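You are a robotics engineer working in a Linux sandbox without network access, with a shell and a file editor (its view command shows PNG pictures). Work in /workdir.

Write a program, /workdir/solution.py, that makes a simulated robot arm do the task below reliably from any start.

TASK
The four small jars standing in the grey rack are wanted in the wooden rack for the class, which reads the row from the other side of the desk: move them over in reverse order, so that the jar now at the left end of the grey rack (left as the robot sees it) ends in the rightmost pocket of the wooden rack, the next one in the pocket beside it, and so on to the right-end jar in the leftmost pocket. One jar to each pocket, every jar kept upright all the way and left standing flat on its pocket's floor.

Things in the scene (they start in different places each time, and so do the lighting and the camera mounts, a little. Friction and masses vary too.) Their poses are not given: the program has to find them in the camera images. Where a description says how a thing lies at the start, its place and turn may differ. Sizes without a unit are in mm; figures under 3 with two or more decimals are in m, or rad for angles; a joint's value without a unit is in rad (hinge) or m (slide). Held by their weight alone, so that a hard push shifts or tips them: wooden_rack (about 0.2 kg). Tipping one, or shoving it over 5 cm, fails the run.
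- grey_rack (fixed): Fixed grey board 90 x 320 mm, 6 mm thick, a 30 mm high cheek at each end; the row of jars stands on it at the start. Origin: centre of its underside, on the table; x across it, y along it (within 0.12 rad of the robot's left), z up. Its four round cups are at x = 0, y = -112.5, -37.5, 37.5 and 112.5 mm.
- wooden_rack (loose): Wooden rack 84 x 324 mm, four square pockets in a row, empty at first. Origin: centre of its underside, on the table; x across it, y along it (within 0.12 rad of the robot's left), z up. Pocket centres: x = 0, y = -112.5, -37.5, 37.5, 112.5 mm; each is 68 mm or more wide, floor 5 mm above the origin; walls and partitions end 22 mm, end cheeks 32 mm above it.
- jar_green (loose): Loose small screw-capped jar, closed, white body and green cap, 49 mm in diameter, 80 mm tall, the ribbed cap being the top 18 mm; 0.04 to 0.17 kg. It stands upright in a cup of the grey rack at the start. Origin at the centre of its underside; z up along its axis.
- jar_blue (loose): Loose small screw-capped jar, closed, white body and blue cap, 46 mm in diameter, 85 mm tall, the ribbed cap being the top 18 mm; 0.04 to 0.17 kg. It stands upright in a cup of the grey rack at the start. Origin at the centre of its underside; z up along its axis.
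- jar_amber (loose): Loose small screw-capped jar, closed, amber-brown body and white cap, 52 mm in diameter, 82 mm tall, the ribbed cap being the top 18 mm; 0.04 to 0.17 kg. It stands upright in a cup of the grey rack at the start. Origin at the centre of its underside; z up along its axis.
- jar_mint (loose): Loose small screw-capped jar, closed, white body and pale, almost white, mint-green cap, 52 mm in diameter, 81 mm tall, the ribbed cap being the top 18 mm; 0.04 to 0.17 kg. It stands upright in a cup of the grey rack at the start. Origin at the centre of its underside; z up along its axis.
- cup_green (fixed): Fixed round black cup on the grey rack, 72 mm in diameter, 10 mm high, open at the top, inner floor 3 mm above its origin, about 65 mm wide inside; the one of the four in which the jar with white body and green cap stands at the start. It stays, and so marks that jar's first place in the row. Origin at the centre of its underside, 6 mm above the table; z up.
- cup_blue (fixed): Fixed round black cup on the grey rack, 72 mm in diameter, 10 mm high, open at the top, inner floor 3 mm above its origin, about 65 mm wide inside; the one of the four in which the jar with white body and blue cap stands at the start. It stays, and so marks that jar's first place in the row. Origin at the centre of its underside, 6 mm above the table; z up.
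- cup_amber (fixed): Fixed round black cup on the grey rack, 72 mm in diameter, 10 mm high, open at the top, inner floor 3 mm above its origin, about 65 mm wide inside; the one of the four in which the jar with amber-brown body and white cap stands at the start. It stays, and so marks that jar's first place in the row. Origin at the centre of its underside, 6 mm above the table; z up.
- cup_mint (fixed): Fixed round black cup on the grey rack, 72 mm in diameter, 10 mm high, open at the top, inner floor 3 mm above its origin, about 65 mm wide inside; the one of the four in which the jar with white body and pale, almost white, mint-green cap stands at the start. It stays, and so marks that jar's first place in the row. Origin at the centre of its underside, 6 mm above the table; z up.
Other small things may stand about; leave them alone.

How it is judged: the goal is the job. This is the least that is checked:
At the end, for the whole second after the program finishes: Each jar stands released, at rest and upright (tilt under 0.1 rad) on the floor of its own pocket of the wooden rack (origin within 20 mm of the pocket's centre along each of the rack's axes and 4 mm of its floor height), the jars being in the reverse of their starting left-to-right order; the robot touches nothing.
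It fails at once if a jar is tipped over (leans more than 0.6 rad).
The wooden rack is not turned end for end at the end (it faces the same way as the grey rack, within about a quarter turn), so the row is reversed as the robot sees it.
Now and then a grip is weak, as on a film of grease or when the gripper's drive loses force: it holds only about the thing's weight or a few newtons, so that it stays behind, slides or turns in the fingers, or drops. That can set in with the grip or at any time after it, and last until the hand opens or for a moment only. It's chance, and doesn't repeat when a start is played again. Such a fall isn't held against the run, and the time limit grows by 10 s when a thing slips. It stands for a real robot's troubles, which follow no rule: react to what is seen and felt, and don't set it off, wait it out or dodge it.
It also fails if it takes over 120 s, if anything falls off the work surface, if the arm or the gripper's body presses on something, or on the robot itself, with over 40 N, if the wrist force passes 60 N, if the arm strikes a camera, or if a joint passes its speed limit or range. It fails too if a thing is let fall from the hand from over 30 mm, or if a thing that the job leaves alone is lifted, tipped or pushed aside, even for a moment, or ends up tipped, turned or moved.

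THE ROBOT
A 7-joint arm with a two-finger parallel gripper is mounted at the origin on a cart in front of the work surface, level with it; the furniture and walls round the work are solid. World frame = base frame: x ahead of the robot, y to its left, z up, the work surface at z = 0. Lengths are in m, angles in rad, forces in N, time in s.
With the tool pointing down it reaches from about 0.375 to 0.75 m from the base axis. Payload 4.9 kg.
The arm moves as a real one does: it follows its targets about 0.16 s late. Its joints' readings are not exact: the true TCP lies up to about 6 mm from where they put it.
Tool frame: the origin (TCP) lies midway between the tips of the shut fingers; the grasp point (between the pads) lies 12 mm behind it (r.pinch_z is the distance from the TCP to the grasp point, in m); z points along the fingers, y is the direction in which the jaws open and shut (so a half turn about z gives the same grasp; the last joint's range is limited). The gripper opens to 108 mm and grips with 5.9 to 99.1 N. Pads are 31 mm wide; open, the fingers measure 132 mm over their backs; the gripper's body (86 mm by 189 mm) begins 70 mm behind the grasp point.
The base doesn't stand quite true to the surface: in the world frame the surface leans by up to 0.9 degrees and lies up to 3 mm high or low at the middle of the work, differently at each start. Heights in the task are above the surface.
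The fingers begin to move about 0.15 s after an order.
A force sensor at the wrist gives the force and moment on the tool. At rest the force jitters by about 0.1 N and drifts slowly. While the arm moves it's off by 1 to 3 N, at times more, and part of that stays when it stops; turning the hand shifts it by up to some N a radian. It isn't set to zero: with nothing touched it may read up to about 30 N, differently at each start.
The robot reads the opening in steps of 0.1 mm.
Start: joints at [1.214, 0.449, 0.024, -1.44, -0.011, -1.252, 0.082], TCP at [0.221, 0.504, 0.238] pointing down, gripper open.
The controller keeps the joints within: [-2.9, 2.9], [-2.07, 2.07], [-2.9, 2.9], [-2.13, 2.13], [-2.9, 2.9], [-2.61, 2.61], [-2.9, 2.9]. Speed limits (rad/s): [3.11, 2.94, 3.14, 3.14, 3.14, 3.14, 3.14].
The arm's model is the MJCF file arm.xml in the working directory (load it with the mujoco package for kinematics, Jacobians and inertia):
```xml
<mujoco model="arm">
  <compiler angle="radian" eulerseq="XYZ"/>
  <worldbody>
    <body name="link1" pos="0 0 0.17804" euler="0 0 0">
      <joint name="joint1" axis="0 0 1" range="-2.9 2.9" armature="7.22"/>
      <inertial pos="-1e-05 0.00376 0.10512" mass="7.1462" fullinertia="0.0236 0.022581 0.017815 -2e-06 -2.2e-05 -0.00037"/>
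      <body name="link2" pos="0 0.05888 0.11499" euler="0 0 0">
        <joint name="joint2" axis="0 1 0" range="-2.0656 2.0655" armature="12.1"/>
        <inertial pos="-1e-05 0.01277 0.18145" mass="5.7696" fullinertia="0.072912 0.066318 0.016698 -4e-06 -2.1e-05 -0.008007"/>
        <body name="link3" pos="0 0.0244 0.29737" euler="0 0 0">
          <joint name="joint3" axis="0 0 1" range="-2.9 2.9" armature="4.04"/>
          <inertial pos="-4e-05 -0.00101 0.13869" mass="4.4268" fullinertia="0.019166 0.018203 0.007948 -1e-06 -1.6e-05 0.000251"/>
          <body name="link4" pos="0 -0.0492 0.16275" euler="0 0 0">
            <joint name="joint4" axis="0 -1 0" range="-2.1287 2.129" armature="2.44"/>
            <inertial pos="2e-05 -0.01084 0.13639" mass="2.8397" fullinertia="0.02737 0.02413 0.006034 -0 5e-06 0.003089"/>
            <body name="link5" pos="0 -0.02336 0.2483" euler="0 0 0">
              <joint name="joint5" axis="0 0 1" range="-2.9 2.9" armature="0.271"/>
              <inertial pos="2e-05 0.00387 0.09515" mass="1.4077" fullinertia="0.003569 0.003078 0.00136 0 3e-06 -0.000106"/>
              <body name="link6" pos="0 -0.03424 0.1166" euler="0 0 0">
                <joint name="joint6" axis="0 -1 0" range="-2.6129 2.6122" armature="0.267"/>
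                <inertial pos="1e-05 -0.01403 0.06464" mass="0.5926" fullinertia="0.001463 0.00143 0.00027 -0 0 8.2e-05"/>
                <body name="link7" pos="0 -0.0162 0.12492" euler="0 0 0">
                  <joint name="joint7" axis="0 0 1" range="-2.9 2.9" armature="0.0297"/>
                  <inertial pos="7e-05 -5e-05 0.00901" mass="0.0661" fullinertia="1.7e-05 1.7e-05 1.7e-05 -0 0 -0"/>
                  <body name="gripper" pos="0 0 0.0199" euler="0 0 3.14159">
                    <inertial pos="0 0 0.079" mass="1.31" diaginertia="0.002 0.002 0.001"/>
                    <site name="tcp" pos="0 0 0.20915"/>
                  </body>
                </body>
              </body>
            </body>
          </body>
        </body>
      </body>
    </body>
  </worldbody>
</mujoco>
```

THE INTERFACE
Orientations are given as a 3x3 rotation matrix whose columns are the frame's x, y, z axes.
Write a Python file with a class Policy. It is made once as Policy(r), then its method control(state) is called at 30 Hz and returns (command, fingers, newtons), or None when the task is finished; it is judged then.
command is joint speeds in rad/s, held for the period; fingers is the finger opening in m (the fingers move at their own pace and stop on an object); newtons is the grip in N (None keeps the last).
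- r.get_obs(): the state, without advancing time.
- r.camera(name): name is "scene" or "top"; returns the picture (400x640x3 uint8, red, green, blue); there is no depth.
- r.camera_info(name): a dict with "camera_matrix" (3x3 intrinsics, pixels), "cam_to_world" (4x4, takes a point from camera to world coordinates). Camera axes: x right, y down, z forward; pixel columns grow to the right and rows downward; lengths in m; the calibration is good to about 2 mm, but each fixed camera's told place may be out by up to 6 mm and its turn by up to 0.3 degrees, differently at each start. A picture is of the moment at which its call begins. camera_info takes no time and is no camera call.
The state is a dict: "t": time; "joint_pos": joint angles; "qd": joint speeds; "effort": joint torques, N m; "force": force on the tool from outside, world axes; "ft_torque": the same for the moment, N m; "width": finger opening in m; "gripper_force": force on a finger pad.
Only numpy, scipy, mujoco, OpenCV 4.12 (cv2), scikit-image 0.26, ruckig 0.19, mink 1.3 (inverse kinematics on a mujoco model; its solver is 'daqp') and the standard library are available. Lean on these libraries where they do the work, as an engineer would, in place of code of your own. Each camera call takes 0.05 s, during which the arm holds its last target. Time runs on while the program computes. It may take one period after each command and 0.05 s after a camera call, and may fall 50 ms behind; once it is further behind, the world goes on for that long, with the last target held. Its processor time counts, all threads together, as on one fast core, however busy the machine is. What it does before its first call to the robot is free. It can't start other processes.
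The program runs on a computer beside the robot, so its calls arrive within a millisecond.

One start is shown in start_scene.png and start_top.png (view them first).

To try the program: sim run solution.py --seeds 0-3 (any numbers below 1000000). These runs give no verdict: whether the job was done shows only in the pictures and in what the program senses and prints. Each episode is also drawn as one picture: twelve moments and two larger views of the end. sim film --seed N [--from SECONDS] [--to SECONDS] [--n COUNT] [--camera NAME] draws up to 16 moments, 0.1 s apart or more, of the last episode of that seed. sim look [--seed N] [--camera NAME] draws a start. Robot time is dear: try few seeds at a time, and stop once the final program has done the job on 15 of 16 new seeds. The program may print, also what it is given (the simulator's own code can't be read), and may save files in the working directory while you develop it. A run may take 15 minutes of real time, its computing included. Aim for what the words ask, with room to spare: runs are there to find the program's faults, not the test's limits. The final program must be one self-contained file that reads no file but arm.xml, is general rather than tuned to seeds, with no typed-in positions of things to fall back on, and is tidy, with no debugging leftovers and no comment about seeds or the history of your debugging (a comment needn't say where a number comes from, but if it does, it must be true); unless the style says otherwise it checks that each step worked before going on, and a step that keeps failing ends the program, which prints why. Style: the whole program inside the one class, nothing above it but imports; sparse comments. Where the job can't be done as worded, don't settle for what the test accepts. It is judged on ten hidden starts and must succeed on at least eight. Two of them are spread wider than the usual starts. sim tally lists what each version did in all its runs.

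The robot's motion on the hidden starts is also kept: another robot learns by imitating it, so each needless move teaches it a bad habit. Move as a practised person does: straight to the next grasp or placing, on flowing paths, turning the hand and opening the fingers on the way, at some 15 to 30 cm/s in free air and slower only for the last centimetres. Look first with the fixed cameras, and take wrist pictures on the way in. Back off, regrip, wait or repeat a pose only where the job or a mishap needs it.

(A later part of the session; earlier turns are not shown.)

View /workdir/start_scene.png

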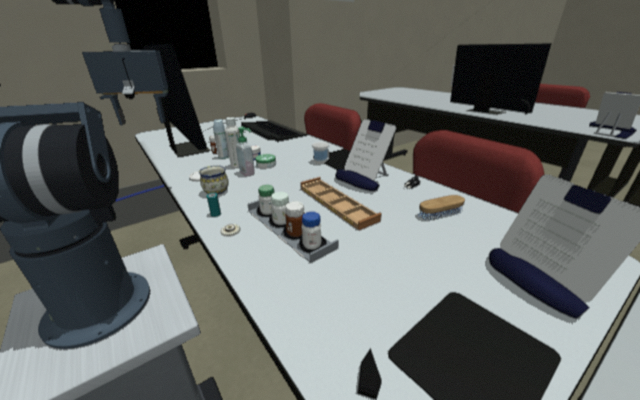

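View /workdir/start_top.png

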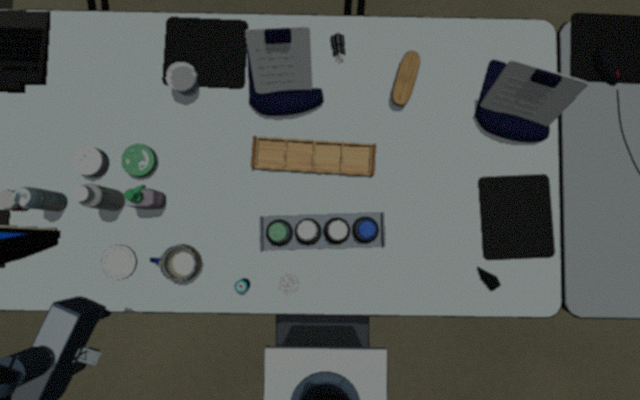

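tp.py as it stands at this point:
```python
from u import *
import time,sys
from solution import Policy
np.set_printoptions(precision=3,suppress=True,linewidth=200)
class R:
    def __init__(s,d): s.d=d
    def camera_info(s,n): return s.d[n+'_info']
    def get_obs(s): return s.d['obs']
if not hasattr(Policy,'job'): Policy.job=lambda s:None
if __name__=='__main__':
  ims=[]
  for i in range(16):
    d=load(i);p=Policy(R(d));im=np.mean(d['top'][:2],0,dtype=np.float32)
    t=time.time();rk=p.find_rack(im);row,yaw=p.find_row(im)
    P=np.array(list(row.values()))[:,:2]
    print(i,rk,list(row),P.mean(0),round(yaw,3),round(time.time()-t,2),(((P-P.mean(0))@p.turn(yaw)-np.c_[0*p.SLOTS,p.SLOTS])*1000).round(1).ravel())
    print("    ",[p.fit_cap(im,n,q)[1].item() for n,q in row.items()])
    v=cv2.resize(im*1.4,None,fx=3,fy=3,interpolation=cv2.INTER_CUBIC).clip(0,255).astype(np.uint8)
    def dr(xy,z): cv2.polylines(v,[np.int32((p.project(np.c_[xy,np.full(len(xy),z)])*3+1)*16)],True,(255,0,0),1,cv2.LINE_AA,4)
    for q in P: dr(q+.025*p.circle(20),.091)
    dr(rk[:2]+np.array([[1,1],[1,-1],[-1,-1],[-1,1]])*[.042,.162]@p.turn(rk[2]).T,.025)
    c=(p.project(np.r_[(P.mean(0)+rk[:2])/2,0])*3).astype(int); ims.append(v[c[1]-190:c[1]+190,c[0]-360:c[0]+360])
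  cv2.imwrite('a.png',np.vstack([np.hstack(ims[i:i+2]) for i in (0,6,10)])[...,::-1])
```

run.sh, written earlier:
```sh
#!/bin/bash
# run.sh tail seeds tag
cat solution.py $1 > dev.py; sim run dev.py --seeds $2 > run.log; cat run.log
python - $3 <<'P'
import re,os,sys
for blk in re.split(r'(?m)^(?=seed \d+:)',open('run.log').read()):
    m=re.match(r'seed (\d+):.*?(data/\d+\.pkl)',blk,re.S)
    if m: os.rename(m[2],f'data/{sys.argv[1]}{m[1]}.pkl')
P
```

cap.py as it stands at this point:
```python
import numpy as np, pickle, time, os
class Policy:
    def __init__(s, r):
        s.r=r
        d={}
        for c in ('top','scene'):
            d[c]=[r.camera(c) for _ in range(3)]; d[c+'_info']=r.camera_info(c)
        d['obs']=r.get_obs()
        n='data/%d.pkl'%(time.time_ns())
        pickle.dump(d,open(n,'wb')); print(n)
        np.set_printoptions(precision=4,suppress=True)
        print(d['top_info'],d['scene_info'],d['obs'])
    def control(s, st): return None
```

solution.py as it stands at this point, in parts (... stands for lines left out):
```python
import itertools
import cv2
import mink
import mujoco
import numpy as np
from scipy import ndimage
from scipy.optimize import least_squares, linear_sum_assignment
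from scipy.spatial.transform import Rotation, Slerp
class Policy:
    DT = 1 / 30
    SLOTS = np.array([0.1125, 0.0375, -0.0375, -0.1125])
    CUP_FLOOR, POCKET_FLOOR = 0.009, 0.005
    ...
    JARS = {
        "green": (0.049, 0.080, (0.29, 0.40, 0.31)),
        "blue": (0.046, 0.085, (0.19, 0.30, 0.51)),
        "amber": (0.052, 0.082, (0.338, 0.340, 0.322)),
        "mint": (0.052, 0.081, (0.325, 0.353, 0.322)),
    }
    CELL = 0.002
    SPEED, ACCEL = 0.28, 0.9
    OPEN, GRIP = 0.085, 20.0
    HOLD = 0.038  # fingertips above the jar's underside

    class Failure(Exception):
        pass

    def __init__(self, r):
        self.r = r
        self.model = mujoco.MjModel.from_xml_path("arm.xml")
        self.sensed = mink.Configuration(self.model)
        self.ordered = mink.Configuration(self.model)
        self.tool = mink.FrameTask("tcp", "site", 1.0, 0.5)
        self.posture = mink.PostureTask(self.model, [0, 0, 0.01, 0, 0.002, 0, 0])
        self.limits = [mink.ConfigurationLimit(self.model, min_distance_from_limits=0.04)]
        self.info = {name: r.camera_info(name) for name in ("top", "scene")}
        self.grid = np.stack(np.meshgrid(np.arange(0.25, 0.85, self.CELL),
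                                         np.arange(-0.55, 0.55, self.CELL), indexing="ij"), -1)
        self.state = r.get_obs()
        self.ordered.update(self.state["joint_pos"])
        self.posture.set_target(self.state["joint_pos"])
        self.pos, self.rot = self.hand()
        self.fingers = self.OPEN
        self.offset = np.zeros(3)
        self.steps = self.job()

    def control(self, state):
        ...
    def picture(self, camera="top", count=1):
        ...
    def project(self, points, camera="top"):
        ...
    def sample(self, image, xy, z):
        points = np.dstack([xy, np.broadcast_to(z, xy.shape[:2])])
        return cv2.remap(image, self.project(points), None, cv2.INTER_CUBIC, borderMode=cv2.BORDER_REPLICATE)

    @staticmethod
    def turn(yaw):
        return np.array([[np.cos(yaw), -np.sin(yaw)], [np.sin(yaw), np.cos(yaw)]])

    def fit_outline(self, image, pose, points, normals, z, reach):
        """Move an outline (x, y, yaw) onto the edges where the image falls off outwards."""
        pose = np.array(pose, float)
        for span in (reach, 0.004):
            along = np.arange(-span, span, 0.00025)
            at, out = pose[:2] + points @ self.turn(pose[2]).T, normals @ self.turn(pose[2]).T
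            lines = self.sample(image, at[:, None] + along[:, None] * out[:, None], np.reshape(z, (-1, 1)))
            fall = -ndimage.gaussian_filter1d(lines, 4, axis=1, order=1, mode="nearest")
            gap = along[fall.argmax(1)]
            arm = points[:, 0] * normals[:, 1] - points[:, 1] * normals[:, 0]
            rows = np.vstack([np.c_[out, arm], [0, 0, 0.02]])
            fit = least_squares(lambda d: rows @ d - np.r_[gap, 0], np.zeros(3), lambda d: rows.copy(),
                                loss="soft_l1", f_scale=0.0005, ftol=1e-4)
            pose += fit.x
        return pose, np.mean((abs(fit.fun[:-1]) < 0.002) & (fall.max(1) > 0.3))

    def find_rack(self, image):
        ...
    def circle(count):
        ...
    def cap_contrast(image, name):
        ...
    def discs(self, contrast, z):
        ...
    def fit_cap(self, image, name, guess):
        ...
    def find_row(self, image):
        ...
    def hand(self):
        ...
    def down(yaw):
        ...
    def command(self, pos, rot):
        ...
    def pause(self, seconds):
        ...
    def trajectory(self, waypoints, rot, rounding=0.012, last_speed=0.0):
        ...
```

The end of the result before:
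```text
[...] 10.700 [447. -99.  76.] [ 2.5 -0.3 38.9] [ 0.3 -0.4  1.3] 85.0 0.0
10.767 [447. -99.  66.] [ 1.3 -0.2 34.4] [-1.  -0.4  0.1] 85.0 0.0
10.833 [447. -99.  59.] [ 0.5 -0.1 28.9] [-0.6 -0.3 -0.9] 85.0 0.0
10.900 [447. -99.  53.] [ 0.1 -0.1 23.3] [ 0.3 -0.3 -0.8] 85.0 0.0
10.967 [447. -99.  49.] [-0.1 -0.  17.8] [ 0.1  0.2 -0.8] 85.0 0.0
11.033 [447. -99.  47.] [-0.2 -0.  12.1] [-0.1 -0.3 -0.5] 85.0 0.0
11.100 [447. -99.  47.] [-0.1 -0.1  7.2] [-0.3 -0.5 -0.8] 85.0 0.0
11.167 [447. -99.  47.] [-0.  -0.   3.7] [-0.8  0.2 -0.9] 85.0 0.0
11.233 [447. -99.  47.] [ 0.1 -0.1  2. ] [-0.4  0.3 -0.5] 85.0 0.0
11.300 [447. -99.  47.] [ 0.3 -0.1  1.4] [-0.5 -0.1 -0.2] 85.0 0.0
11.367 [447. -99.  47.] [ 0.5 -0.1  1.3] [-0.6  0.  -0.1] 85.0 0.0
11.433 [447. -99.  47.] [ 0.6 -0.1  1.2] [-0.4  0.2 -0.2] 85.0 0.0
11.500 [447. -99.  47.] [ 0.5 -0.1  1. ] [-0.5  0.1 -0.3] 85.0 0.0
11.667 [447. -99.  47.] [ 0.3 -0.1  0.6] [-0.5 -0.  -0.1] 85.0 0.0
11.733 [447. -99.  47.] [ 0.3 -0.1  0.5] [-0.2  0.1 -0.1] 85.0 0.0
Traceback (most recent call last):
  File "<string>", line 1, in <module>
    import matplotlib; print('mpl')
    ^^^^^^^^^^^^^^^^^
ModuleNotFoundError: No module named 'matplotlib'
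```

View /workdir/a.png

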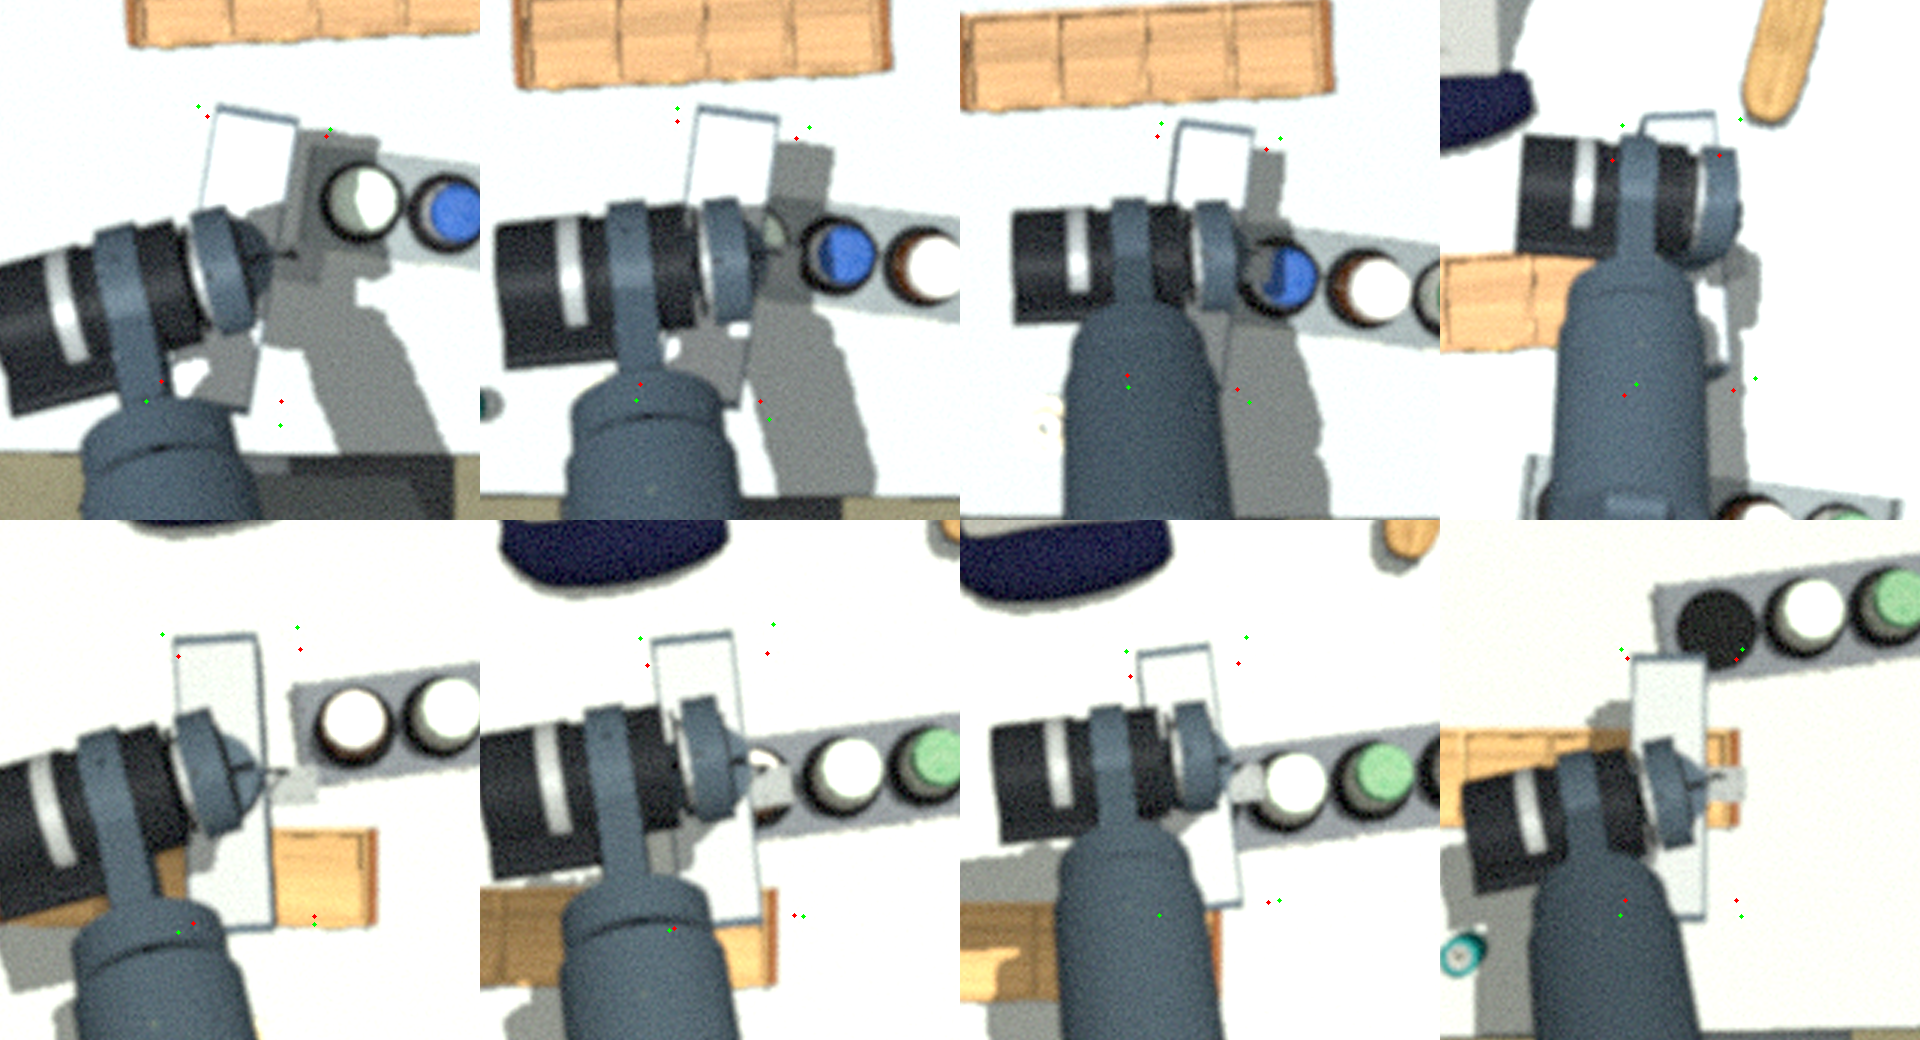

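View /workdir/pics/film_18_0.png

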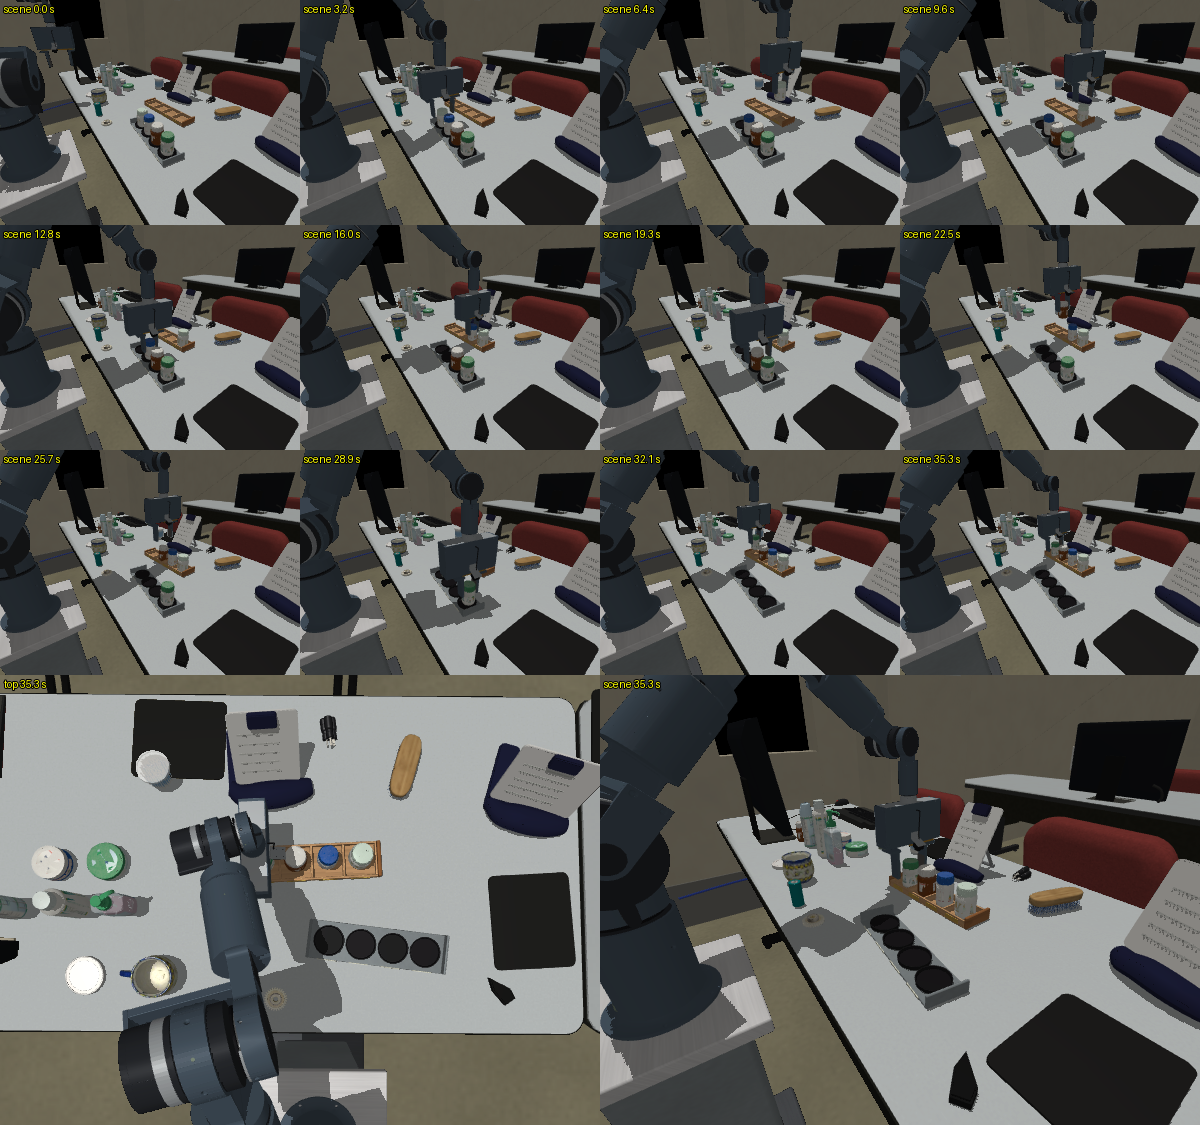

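```bash
cd /workdir; cat > t4.py <<'E'
from tp import *
A=[];B=[]
for sd in (0,1):
    e=pickle.load(open(f'data/e{sd}.pkl','rb')); p=Policy(R(load(sd)))
    for tag,c,o,im in e['pics']:
        p.state=o; P,Rr=p.hand()
        if c=='scene' and tag in('at','carry'):
            Y,Z=np.meshgrid(np.arange(-.12,.12,.001),np.arange(-.22,.08,.001))
            v=cv2.remap(im,p.project(P+np.dstack([0*Y,Y,Z])@Rr.T,'scene'),None,cv2.INTER_CUBIC); v=(v*1.4).clip(0,255).astype(np.uint8)
            v[220,::4]=255,0,0; v[::4,120]=255,0,0; A.append(v)
        if c=='top' and tag in('at','carry'):
            X,Y=np.meshgrid(np.arange(.06,-.06,-.0005),np.arange(.12,-.12,-.0005))
            v=cv2.remap(im,p.project(P+np.dstack([X,Y,0*X-.19])@Rr.T),None,cv2.INTER_CUBIC); v=(v*1.4).clip(0,255).astype(np.uint8)
            v[[51,429],::6]=255,0,0; v[::6,[66,174]]=255,0,0; B.append(v)
    L=e['log']
    for a,b in zip(L,L[1:]):
        if b['force'][2]-a['force'][2]>3 : print('touch',round(b['t'],2),b['hand'],b['force']-L[0]['force'])
        if b['gripper_force']>18>a['gripper_force']: print('grip',b['width'],b['force']-L[0]['force'])
cv2.imwrite('a.png',np.vstack([np.hstack(A[:8]),np.hstack(A[8:]),np.hstack(B[:8]),np.hstack(B[8:])])[...,::-1])
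E
python t4.py
```

View /workdir/a.png

```text
grip 0.05 [0.214 0.301 0.376]
touch 7.83 [ 0.643 -0.094  0.043] [-3.235  1.416 19.966]
touch 7.87 [ 0.643 -0.094  0.043] [-5.552  4.473 31.425]
grip 0.0444 [-0.25   0.089 -0.114]
touch 15.6 [ 0.64  -0.019  0.044] [-4.78   2.426 27.85 ]
grip 0.050100000000000006 [ 0.258  0.07  -0.048]
touch 23.83 [0.636 0.056 0.045] [-2.747  1.67  14.238]
touch 23.87 [0.636 0.055 0.045] [-5.275  2.983 32.145]
grip 0.0466 [-0.579  0.548  0.044]
touch 32.83 [0.633 0.131 0.046] [-4.604  0.953 23.436]
touch 32.87 [0.633 0.13  0.046] [-5.2    1.364 29.045]
grip 0.0502 [0.356 0.458 1.331]
touch 7.67 [0.452 0.038 0.045] [-4.299  3.875 41.141]
grip 0.049600000000000005 [0.037 0.051 0.843]
touch 15.37 [0.454 0.114 0.045] [-5.352  3.874 39.043]
grip 0.047400000000000005 [0.248 0.21  1.203]
touch 23.97 [0.456 0.188 0.045] [-5.168  2.462 38.301]
touch 24.0 [0.456 0.188 0.044] [-7.422  1.733 42.886]
touch 29.1 [ 0.603 -0.219  0.048] [0.13  0.66  4.136]
grip 0.0441 [0.13  0.66  4.136]
touch 33.6 [0.458 0.264 0.045] [-5.936  2.118 36.091]
touch 33.63 [0.458 0.264 0.045] [-6.538  0.728 43.279]
```

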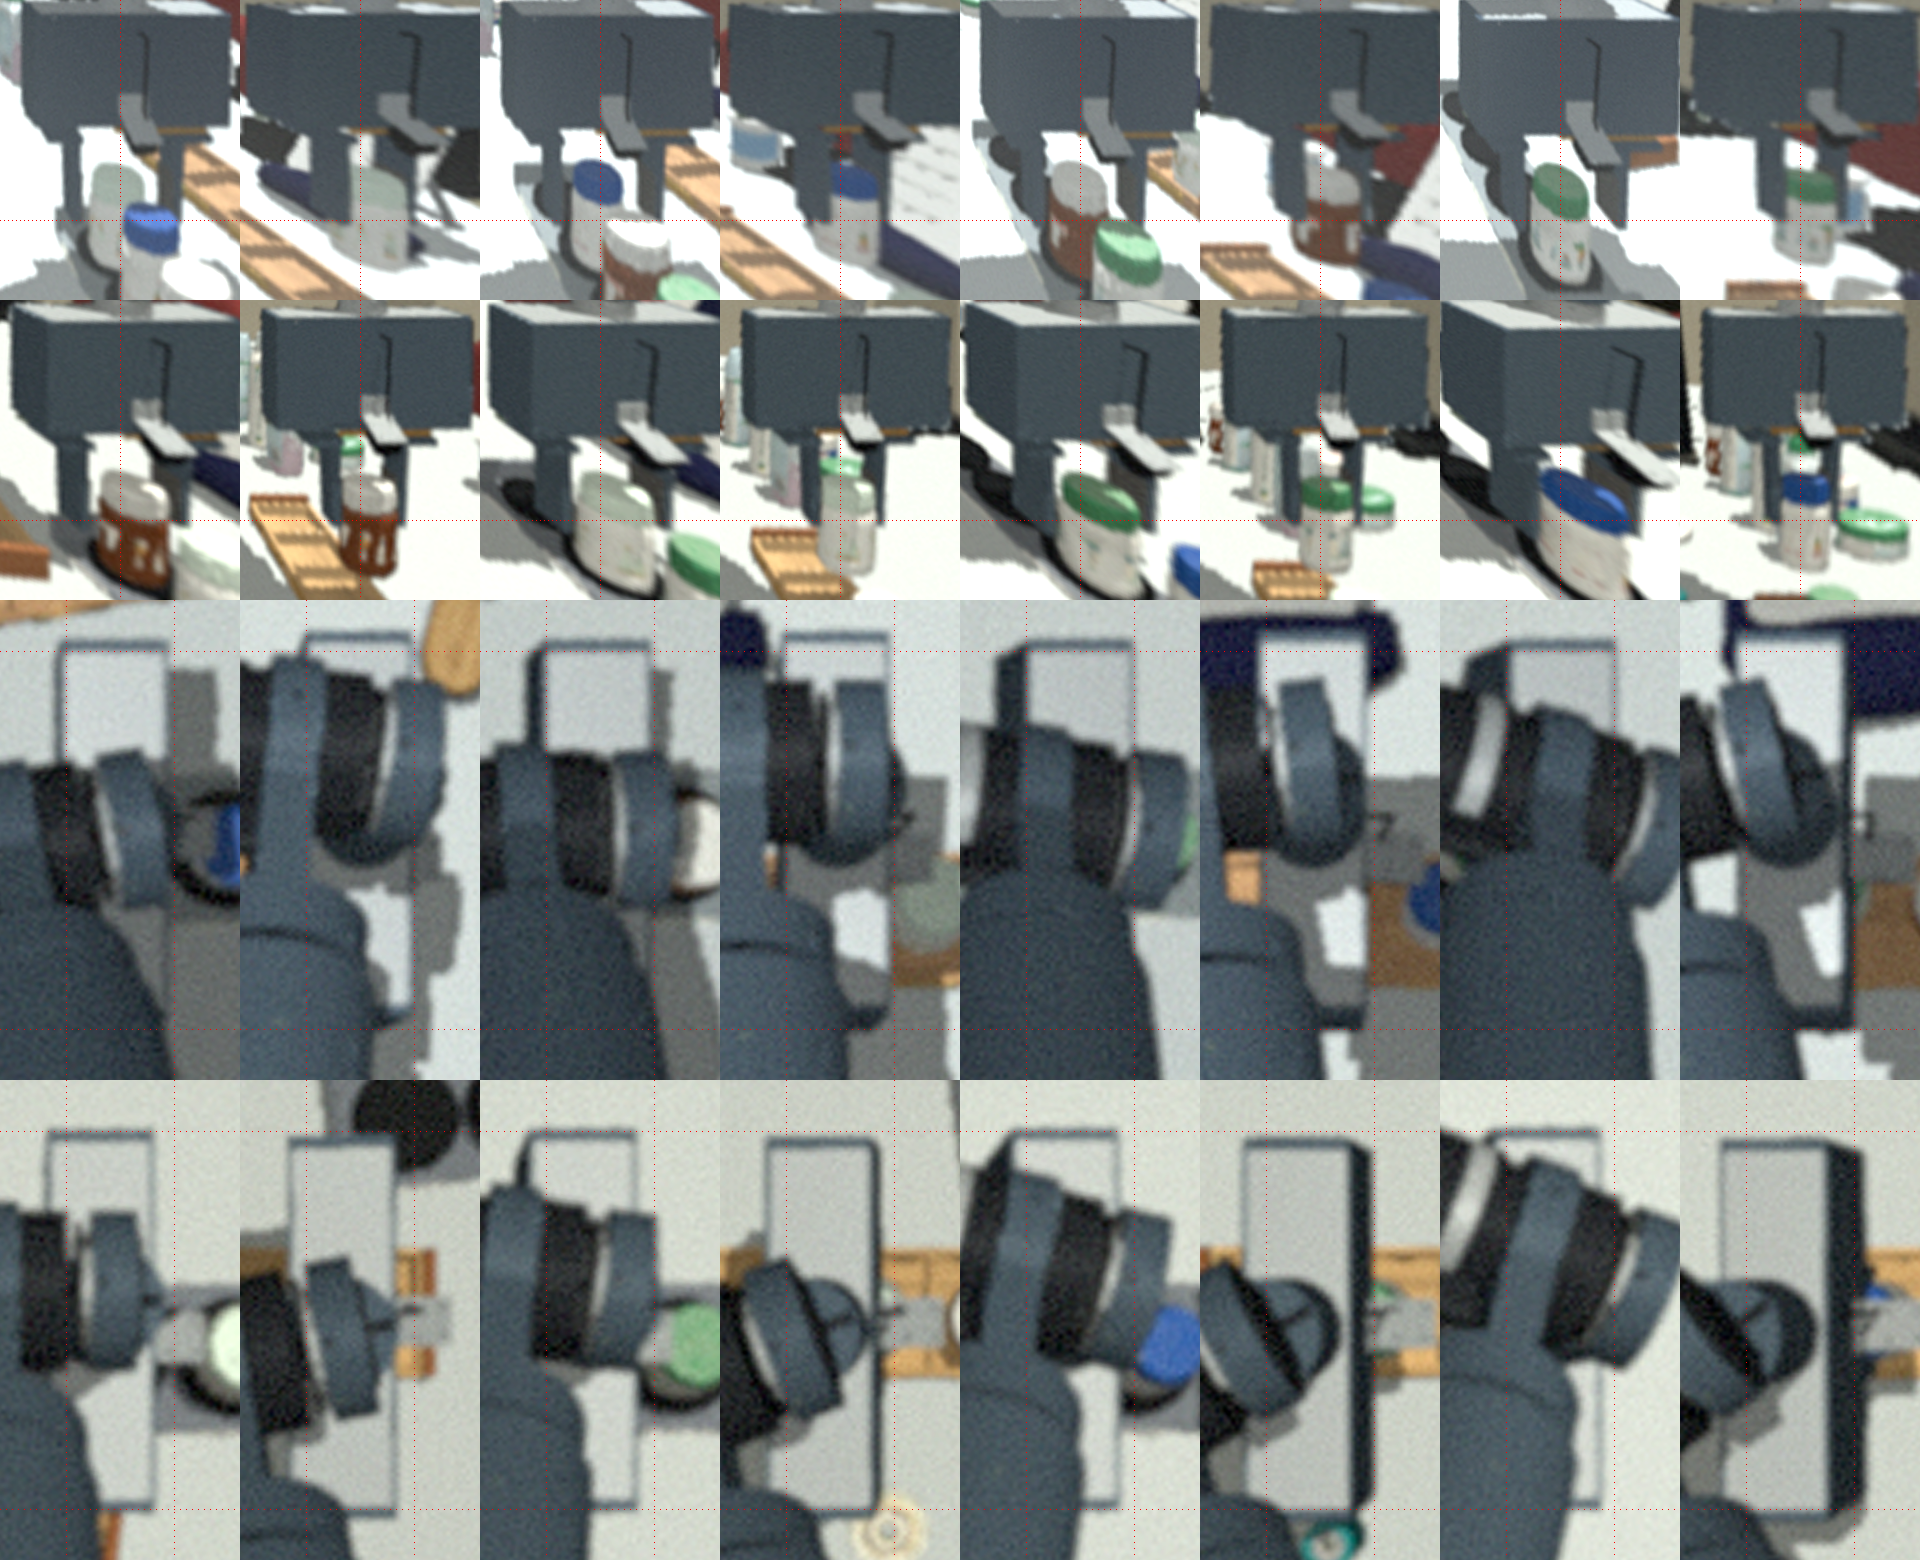

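```bash
cd /workdir; python - <<'E'
s=open('solution.py').read()
s=s.replace('''    # Moving
''','''    def sight_hand(self):
        """Note how the top camera and the joints disagree about the pale plate on the gripper's back."""
        self.state = self.r.get_obs()
        image = self.picture()[..., 0].copy()
        pos, rot = self.hand()
        wide, long, back = self.PLATE
        centre, yaw = pos - back * rot[:, 2], np.arctan2(rot[1, 1], rot[0, 1])
        edges = [[(long, y, 1, 0) for y in np.linspace(-0.019, 0.019, 12)],
                 [(x, wide, 0, 1) for x in np.linspace(0.06, 0.086, 12)],
                 [(x, -wide, 0, -1) for x in np.linspace(0.055, 0.086, 12)]]
        points, normals = np.hsplit(np.vstack(edges), 2)
        shifts = np.mgrid[-0.021:0.0211:0.0015, -0.021:0.0211:0.0015].reshape(2, -1).T
        inner, outer = (self.sample(image, centre[:2] + shifts[:, None] + (points + d * normals) @ self.turn(yaw).T,
                                    centre[2]) for d in (-0.003, 0.002))
        score = np.tanh((inner - outer) / 20).mean(1)
        pose, quality = self.fit_outline(image, (*centre[:2] + shifts[score.argmax()], yaw), points, normals,
                                         centre[2], 0.004, stiff=10)
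        self.dbg = score.max(), quality, pose[:2] - centre[:2]
        if quality > 0.7 and score.max() > 0.5:
            self.sightings.append((*pos[:2], *(pose[:2] - centre[:2])))

    def for_arm(self, place):
        """A place seen by the top camera, in the arm's own coordinates."""
        if not self.sightings:
            return place
        seen = np.array(self.sightings)
        weights = 1 / (((seen[:, :2] - place[:2]) ** 2).sum(1) + 0.06 ** 2) ** 2
        return place - np.r_[np.average(seen[:, 2:], 0, weights), 0]

    # Moving
''')
s=s.replace("z, reach):","z, reach, stiff=0.02):").replace("[0, 0, 0.02]])","[0, 0, stiff]])").replace("self.offset = np.zeros(3)","self.sightings = []")
s=s.replace("    CELL =","    PLATE = 0.0235, 0.090, 0.200  # half width, half length, height over the fingertips\n    CELL =")
open('solution.py','w').write(s)
E
cat > t5.py <<'E'
from tp import *
for sd in (0,1):
    e=pickle.load(open(f'data/e{sd}.pkl','rb')); p=Policy(R(load(sd)))
    for tag,c,o,im in e['pics']:
        if c!='top' or tag=='shut':continue
        p.r.get_obs=lambda:o; p.r.camera=lambda n:im
        t=time.time();p.sight_hand();t=time.time()-t; P,Rr=p.hand()
        c0=P[:2]-.2*Rr[:2,2]+p.dbg[2]; a=np.arange(-.005,.005,.0001);out=[]
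        from scipy import ndimage
        for n,d0,tt,rg in ((Rr[:2,0],.0235,Rr[:2,1],(.07,.085)),(-Rr[:2,0],.0235,Rr[:2,1],(.07,.085)),(Rr[:2,1],.09,Rr[:2,0],(-.018,0)),(-Rr[:2,1],.09,Rr[:2,0],(-.018,0))):
            L=p.sample(im[...,0].astype(np.float32),c0+np.linspace(*rg,10)[:,None,None]*tt+(d0+a)[:,None]*n,P[2]+.2).mean(0)
            out.append(d0+a[ndimage.gaussian_filter1d(L,10,order=1,mode='nearest').argmin()])
        print(sd,tag,P,np.round(p.dbg[:2],2),(p.dbg[2]*1e3).round(1),np.array(out)*1e3,round(t,3))
E
python t5.py
```

```text
0 move [0.416 0.069 0.167] [0.98 1.  ] [3.7 3.6] [24.5 24.5 89.9 89.3] 0.012
0 move [0.444 0.008 0.156] [0.97 1.  ] [4.3 3.3] [24.  24.3 89.9 86.8] 0.008
0 at [ 0.459 -0.023  0.048] [0.98 0.92] [4.2 3.6] [24.5 24.9 89.9 88.4] 0.008
0 carry [ 0.643 -0.094  0.133] [0.63 0.72] [6.2 5.3] [22.1 25.9 89.9 90.3] 0.008
0 open [ 0.643 -0.094  0.043] [0.6  0.75] [5.8 3.4] [24.4 23.9 89.8 88.9] 0.01
0 at [ 0.448 -0.099  0.048] [0.96 0.78] [4.3 3. ] [25.5 25.3 89.9 87.9] 0.01
0 carry [ 0.639 -0.02   0.133] [0.59 0.81] [6.2 4.9] [23.4 24.6 90.1 88.5] 0.01
0 open [ 0.64  -0.019  0.044] [0.63 0.78] [5.7 4.3] [23.4 23.8 90.1 89.1] 0.01
0 at [ 0.438 -0.172  0.048] [0.92 1.  ] [4.4 2.9] [24.8 24.8 90.1 87.1] 0.009
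0 carry [0.636 0.055 0.133] [0.99 0.69] [6.6 4.2] [26.2 26.2 90.1 90. ] 0.009
0 open [0.636 0.056 0.045] [0.96 0.97] [6.5 4.6] [25.3 24.4 89.7 90.8] 0.01
0 at [ 0.432 -0.242  0.048] [0.91 1.  ] [4.2 1.7] [24.8 23.8 90.  89.4] 0.008
0 carry [0.633 0.13  0.133] [0.89 0.72] [6.6 3.1] [26.9 24.4 89.9 90.1] 0.008
0 open [0.633 0.13  0.046] [0.9  0.78] [9.3 3.4] [25.3 24.7 87.4 93.1] 0.006
1 move [0.52  0.089 0.166] [0.95 1.  ] [-3.5  9.5] [23.9 24.  89.9 88.6] 0.008
1 move [0.56  0.035 0.156] [0.9 1. ] [-3.   9.7] [23.2 23.2 90.1 88.7] 0.007
1 at [0.58  0.008 0.048] [0.94 1.  ] [-3.3 10.3] [23.4 23.3 90.  88.2] 0.006
1 carry [0.454 0.038 0.135] [0.94 1.  ] [-3.6  9.1] [23.9 24.9 90.5 88.4] 0.006
1 open [0.452 0.038 0.045] [0.92 1.  ] [-3.9  9.2] [23.  23.7 90.1 88.2] 0.006
1 at [ 0.588 -0.072  0.048] [0.91 0.92] [-2.7 10.4] [25.1 24.  89.9 88. ] 0.006
1 carry [0.455 0.113 0.134] [0.97 1.  ] [-4.2  8.8] [24.4 24.4 90.3 88.7] 0.006
1 open [0.454 0.113 0.045] [0.94 0.97] [-4.6  9.1] [24.3 24.  90.  88.3] 0.006
1 at [ 0.596 -0.144  0.048] [0.75 0.78] [-2.5 10.7] [24.6 24.5 90.1 88.3] 0.006
1 carry [0.456 0.189 0.134] [0.94 0.97] [-4.9  9.1] [24.9 24.7 90.  88.7] 0.006
1 open [0.455 0.189 0.045] [0.92 1.  ] [-5.1  9.6] [24.8 24.7 90.1 88. ] 0.006
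1 at [ 0.604 -0.219  0.048] [0.43 0.56] [-1.9  8.3] [20.3 22.7 90.  88.3] 0.006
1 carry [0.458 0.263 0.133] [0.92 1.  ] [-5.3 10. ] [24.8 24.6 90.  88.6] 0.006
1 open [0.457 0.264 0.045] [0.91 1.  ] [-5.6 10.1] [24.3 25.  90.  88.6] 0.006
```

```bash
cd /workdir; python - <<'E'
s=open('solution.py').read()
s=s.replace("0.0235, 0.090, 0.200","0.0242, 0.0893, 0.203").replace("        self.dbg = score.max(), quality, pose[:2] - centre[:2]\n","")
s=s.replace("OPEN, GRIP = 0.085, 20.0","OPEN, GRIP = 0.085, 14.0").replace("    HOLD = 0.038  # fingertips above the jar's underside\n","""    HOLD = 0.041  # fingertips above the held jar's underside
    CARRY, CLEAR = 0.116, 0.130  # fingertip heights for travel with and without a jar
""")
s+='''
    def stop(self, velocity):
        for share in (0.6, 0.3, 0.1):
            yield self.command(self.pos + share * velocity, self.rot)

    def route(self, start, goal, others):
        """The shortest level curve that keeps hand and jar off the other jars, and its cost."""
        t = np.linspace(0, 1, 25)[:, None]
        pulls = np.mgrid[-0.15:0.151:0.05, -0.1:0.101:0.05].reshape(2, -1).T
        bows = 3 * t * (1 - t) * ((1 - t) * pulls[:, None, None] + t * pulls[None, :, None])
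        curves = (start[:2] + t * (goal - start)[:2] + bows).reshape(-1, len(t), 2).astype(np.float32)
        x, y = curves[..., 0], curves[..., 1]
        overlap = np.zeros(len(curves))
        for other in others:
            room = np.hypot((x - other[0]) / 0.088, (y - other[1]) / 0.072)
            overlap = np.maximum(overlap, min(1, room[0, 0], room[0, -1]) - room.min(1))
        cost = np.hypot(np.diff(x), np.diff(y)).sum(1) + 2 * overlap
        best = cost.argmin()
        height = self.CARRY if overlap[best] < 0.1 else self.CLEAR + self.HOLD
        return np.c_[curves[best], np.full(len(t), height)], cost[best]

    # Working

    def pocket(self, name):
        slot = self.SLOTS[::-1][list(self.places).index(name)]
        return np.r_[self.rack[:2] + slot * self.turn(self.rack[2])[:, 1], self.POCKET_FLOOR]

    def others(self, name):
        return [place for other, place in self.places.items() if other != name]

    def holds(self, name):
        return abs(self.state["width"] - self.JARS[name][0] + 0.003) < 0.007

    def reach(self, place, rot):
        """Over the jars and down round one, looking at the hand on the way in if it is still unseen."""
        self.fingers = self.OPEN
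        goal = self.for_arm(place)
        way = [np.r_[self.pos[:2], max(self.pos[2], self.CLEAR)], np.r_[goal[:2], self.CLEAR], goal]
        if np.linalg.norm((goal - self.pos)[:2]) < 0.03:
            way = [np.r_[goal[:2], self.pos[2]], goal]
        elif self.pos[2] > self.CLEAR + 0.05:
            way[1][2] += 0.03
        poses = self.trajectory(way, rot, 0.018)
        shift, looks = np.zeros(3), [0.09, 0.13, 0.18]
        for k, (pos, turned) in enumerate(poses):
            look = not self.sightings and looks and np.linalg.norm(pos - goal) < looks[-1]
            shift += np.clip(self.for_arm(place) - goal - shift, -0.001, 0.001)
            yield self.command(pos + shift, turned)
            if look:
                looks.pop()
                self.sight_hand()

    def grip(self, name):
        self.fingers = 0.0
        yield from self.pause(0.2)
        self.sight_hand()
        widths = [1.0] * 2
        while len(widths) < 45 and (widths[-2] - self.state["width"] > 0.0005 or self.state["width"] > self.OPEN - 0.005):
            widths.append(self.state["width"])
            yield from self.pause(self.DT)
        return self.holds(name)

    def carry(self, name, poses):
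        """Follow the poses until they end, the jar is lost or it meets something below it."""
        forces = []
        for pos, rot in poses:
            step = pos - self.pos
            if not self.holds(name):
                self.fingers = self.OPEN
                yield from self.stop(step * [1, 1, step[2] > 0])
                return False
            self.last_held = self.hand()[0]
            forces.append(self.state["force"][2])
            if step[2] < -1e-4 and forces[-1] > np.median(forces) + 7:
                yield self.command(np.r_[poses[-1][0][:2], self.last_held[2] + 0.002], poses[-1][1])
                yield from self.pause(0.3)
                break
            yield self.command(pos, rot)
        return True

    def touch_down(self, name, lowest):
        """Creep down until the wrist feels the jar stand; gives the fingertips' height then."""
        forces = [self.state["force"][2]]
        while self.hand()[0][2] > lowest and self.holds(name) and forces[-1] < np.median(forces[-12:]) + 3.5:
            yield self.command(self.pos - [0, 0, self.CREEP * self.DT], self.rot)
            forces.append(self.state["force"][2])
            if self.pos[2] < lowest - 0.01:
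                break
        return self.hand()[0][2]

    def release(self, name):
        self.fingers = self.OPEN
        rest = np.r_[self.pos[:2], self.hand()[0][2] + 0.0004]
        for _ in range(45):
            yield self.command(rest, self.rot)
            if self.state["width"] > self.JARS[name][0] + 0.008:
                return
        raise self.Failure("the fingers do not open")

    def move_jar(self, name):
        """One try at taking a jar to its pocket; True if it was felt to stand on the floor there."""
        place, pocket, up = self.places[name], self.pocket(name), np.array([0, 0, self.HOLD])
        yield from self.reach(place + up, self.down(self.row_yaw))
        self.last_held = None
        if not (yield from self.grip(name)):
            return False
        goal = self.for_arm(pocket + up)
        curve = self.route(self.pos, goal, [self.for_arm(other) for other in self.others(name)])[0]
        poses = self.trajectory([*curve, goal + [0, 0, 0.005]], self.down(self.rack[2]), last_speed=self.CREEP)
        if not (yield from self.carry(name, poses)):
            return False
        height = yield from self.touch_down(name, goal[2] - 0.010)
        stood = self.holds(name) and abs(height - goal[2]) < 0.009
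        yield from self.release(name)
        return stood

    def stand_aside(self, place):
        """Lift the hand clear and take it just so far to the left that the top camera sees the place."""
        self.fingers = self.OPEN
        eye = self.info["top"]["cam_to_world"][1, 3]
        y = eye + 0.06 + max((place[1] + 0.06 - eye) / np.array([1.15, 1.7]))
        x = np.clip(place[0], np.sqrt(max(0.42 ** 2 - y ** 2, 0.09)), np.sqrt(0.72 ** 2 - y ** 2))
        way = [np.r_[self.pos[:2], max(self.pos[2], self.CLEAR)], (x, y, self.CLEAR + 0.06)]
        for pose in self.trajectory(way, self.rot, 0.018):
            yield self.command(*pose)
        yield from self.pause(0.15)

    def job(self):
        self.before = {"top": self.picture("top", 2), "scene": self.picture("scene")}
        self.rack = self.find_rack(self.before["top"])
        self.places, self.row_yaw = self.find_row(self.before["top"])
        for name in self.places:
            for attempt in range(4):
                if (yield from self.move_jar(name)):
                    break
                print("MISHAP", name, self.state["t"], self.last_held, self.for_arm(self.places[name]), self.for_arm(self.pocket(name)), self.pos)
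                if self.last_held is not None and np.linalg.norm((self.last_held - self.for_arm(self.places[name]))[:2]) < 0.006:
                    continue
                yield from self.stand_aside(self.pos if self.last_held is None else self.last_held)
                self.picture("top"), self.picture("scene")
                if np.linalg.norm((self.last_held - self.for_arm(self.pocket(name)))[:2]) < 0.006:
                    break
                return
            self.places[name] = self.pocket(name)
        yield from self.stand_aside(self.pos)
        image = self.picture("top"); self.picture("scene")
        for name in self.places:
            place, q = self.fit_cap(image, name, self.pocket(name))
            print(name, ((place - self.pocket(name))[:2] * 1e3).round(1), round(q, 2), end="; ")
'''
s=s.replace("SPEED, ACCEL = 0.28, 0.9","SPEED, ACCEL, CREEP = 0.28, 0.9, 0.014")
open('solution.py','w').write(s)
E
cat > log.tail <<'E'

import pickle,time
np.set_printoptions(precision=3,suppress=True)
Base=Policy
class Policy(Base):
    def __init__(s,r):
        s.log=[];s.pics=[]
        Base.__init__(s,r)
    def picture(s,camera='top',count=1):
        o=s.r.get_obs(); im=Base.picture(s,camera,count); s.pics.append((dict(getattr(s,'places',{})),camera,o,im.astype(np.uint8))); return im
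    def hook(s,c): return c
    def save(s):
        if not hasattr(s,'fn'): s.fn='data/%d.pkl'%time.time_ns(); print(s.fn)
        pickle.dump(dict(log=s.log,pics=s.pics,info=s.info,sight=s.sightings),open(s.fn,'wb'))
    def touch_down(s,name,lowest):
        t=s.state['t']; h=yield from Base.touch_down(s,name,lowest)
        print('[touch %.1f %.2fs]'%((h-lowest-.01)*1e3,s.state['t']-t),end=' '); return h
    def control(s,st):
        c=s.hook(Base.control(s,st))
        s.log.append(dict(st,cmd=s.pos.copy(),hand=s.hand()[0],fingers=s.fingers))
        if c is None: print('sight',len(s.sightings),(np.array(s.sightings)[:,2:]*1e3).mean(0),np.ptp(np.array(s.sightings)[:,2:]*1e3,axis=0))
        if c is None or len(s.log)%150==0: s.save()
        return c
E
./run.sh log.tail 2-7 f
```

```text
seed 2: ran (25.18 s, 0.08 s of it while the program computed)
  peaks (forces smoothed over 0.04 s; joint_speed as a share of its limit): {'wrist_N': 18.15, 'joint_speed': 0.29}
  printed:
    data/1799215824077644471.pkl
    [touch 2.5 0.40s] [touch 1.6 0.47s] [touch 3.2 0.37s] [touch 5.0 0.23s] blue [0.6 1.2] 1.0; mint [1.9 1.1] 0.75; green [0.4 0.4] 0.81; amber [0.4 1.9] 0.88; sight 5 [4.578 4.685] [3.094 2.351]
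seed 3: stopped at 16.64 s: the force at the wrist passed 60 N (16.64 s, 0.11 s of it while the program computed)
  peaks (forces smoothed over 0.04 s; joint_speed as a share of its limit): {'wrist_N': 64.1, 'joint_speed': 0.26}
  printed:
    data/1799215822131263549.pkl
    [touch -2.9 0.73s] [touch -2.3 0.70s] MISHAP mint 16.225 [ 0.613 -0.093  0.089] [ 0.612 -0.093  0.009] [ 0.469 -0.065  0.005] [ 0.605 -0.091  0.114]
seed 4: stopped at 20.44 s: the force at the wrist passed 60 N (20.44 s, 0.05 s of it while the program computed)
  peaks (forces smoothed over 0.04 s; joint_speed as a share of its limit): {'wrist_N': 65.13, 'joint_speed': 0.29}
  printed:
    data/1799215822021565593.pkl
    [touch 0.2 0.53s] [touch -0.3 0.57s] [touch -0.8 0.60s] MISHAP amber 20.0167 [ 0.519 -0.019  0.095] [ 0.518 -0.019  0.009] [0.677 0.188 0.005] [ 0.525 -0.008  0.115]
seed 5: ran (25.34 s, 0.07 s of it while the program computed)
  peaks (forces smoothed over 0.04 s; joint_speed as a share of its limit): {'wrist_N': 23.75, 'joint_speed': 0.29}
  printed:
    data/1799215822245751062.pkl
    [touch -1.1 0.63s] [touch 1.0 0.50s] [touch 2.8 0.40s] [touch 5.0 0.23s] green [0.5 0.8] 1.0; blue [-0.3 -0.9] 1.0; mint [0.6 1.6] 0.94; amber [0.3 0.5] 0.81; sight 3 [-0.089  3.75 ] [0.76  2.607]
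seed 6: stopped at 21.27 s: the force at the wrist passed 60 N (21.27 s)
  peaks (forces smoothed over 0.04 s; joint_speed as a share of its limit): {'wrist_N': 60.55, 'joint_speed': 0.3}
  printed:
    data/1799215850018670074.pkl
    [touch -1.5 0.63s] [touch -1.0 0.60s] [touch -0.9 0.60s] MISHAP green 20.8667 [ 0.486 -0.248  0.09 ] [ 0.486 -0.247  0.009] [0.656 0.047 0.005] [ 0.489 -0.239  0.114]
seed 7: ran (26.4 s)
  peaks (forces smoothed over 0.04 s; joint_speed as a share of its limit): {'wrist_N': 23.58, 'joint_speed': 0.35}
  printed:
    data/1799215853589675197.pkl
    [touch -2.7 0.73s] [touch -1.1 0.63s] [touch 0.9 0.50s] [touch 2.6 0.40s] amber [ 3.6 -3.9] 0.91; green [ 2.1 -2.1] 1.0; mint [ 2.2 -2.3] 0.97; blue [ 1.6 -2.5] 1.0; sight 4 [0.818 5.002] [5.257 1.64 ]
seed 2 drawn, picture: /workdir/pics/film_24_2.png
seed 3 drawn, picture: /workdir/pics/film_24_3.png
seed 4 drawn, picture: /workdir/pics/film_24_4.png
seed 5 drawn, picture: /workdir/pics/film_24_5.png
seed 6 drawn, picture: /workdir/pics/film_24_6.png
seed 7 drawn, picture: /workdir/pics/film_24_7.png
6 run
```

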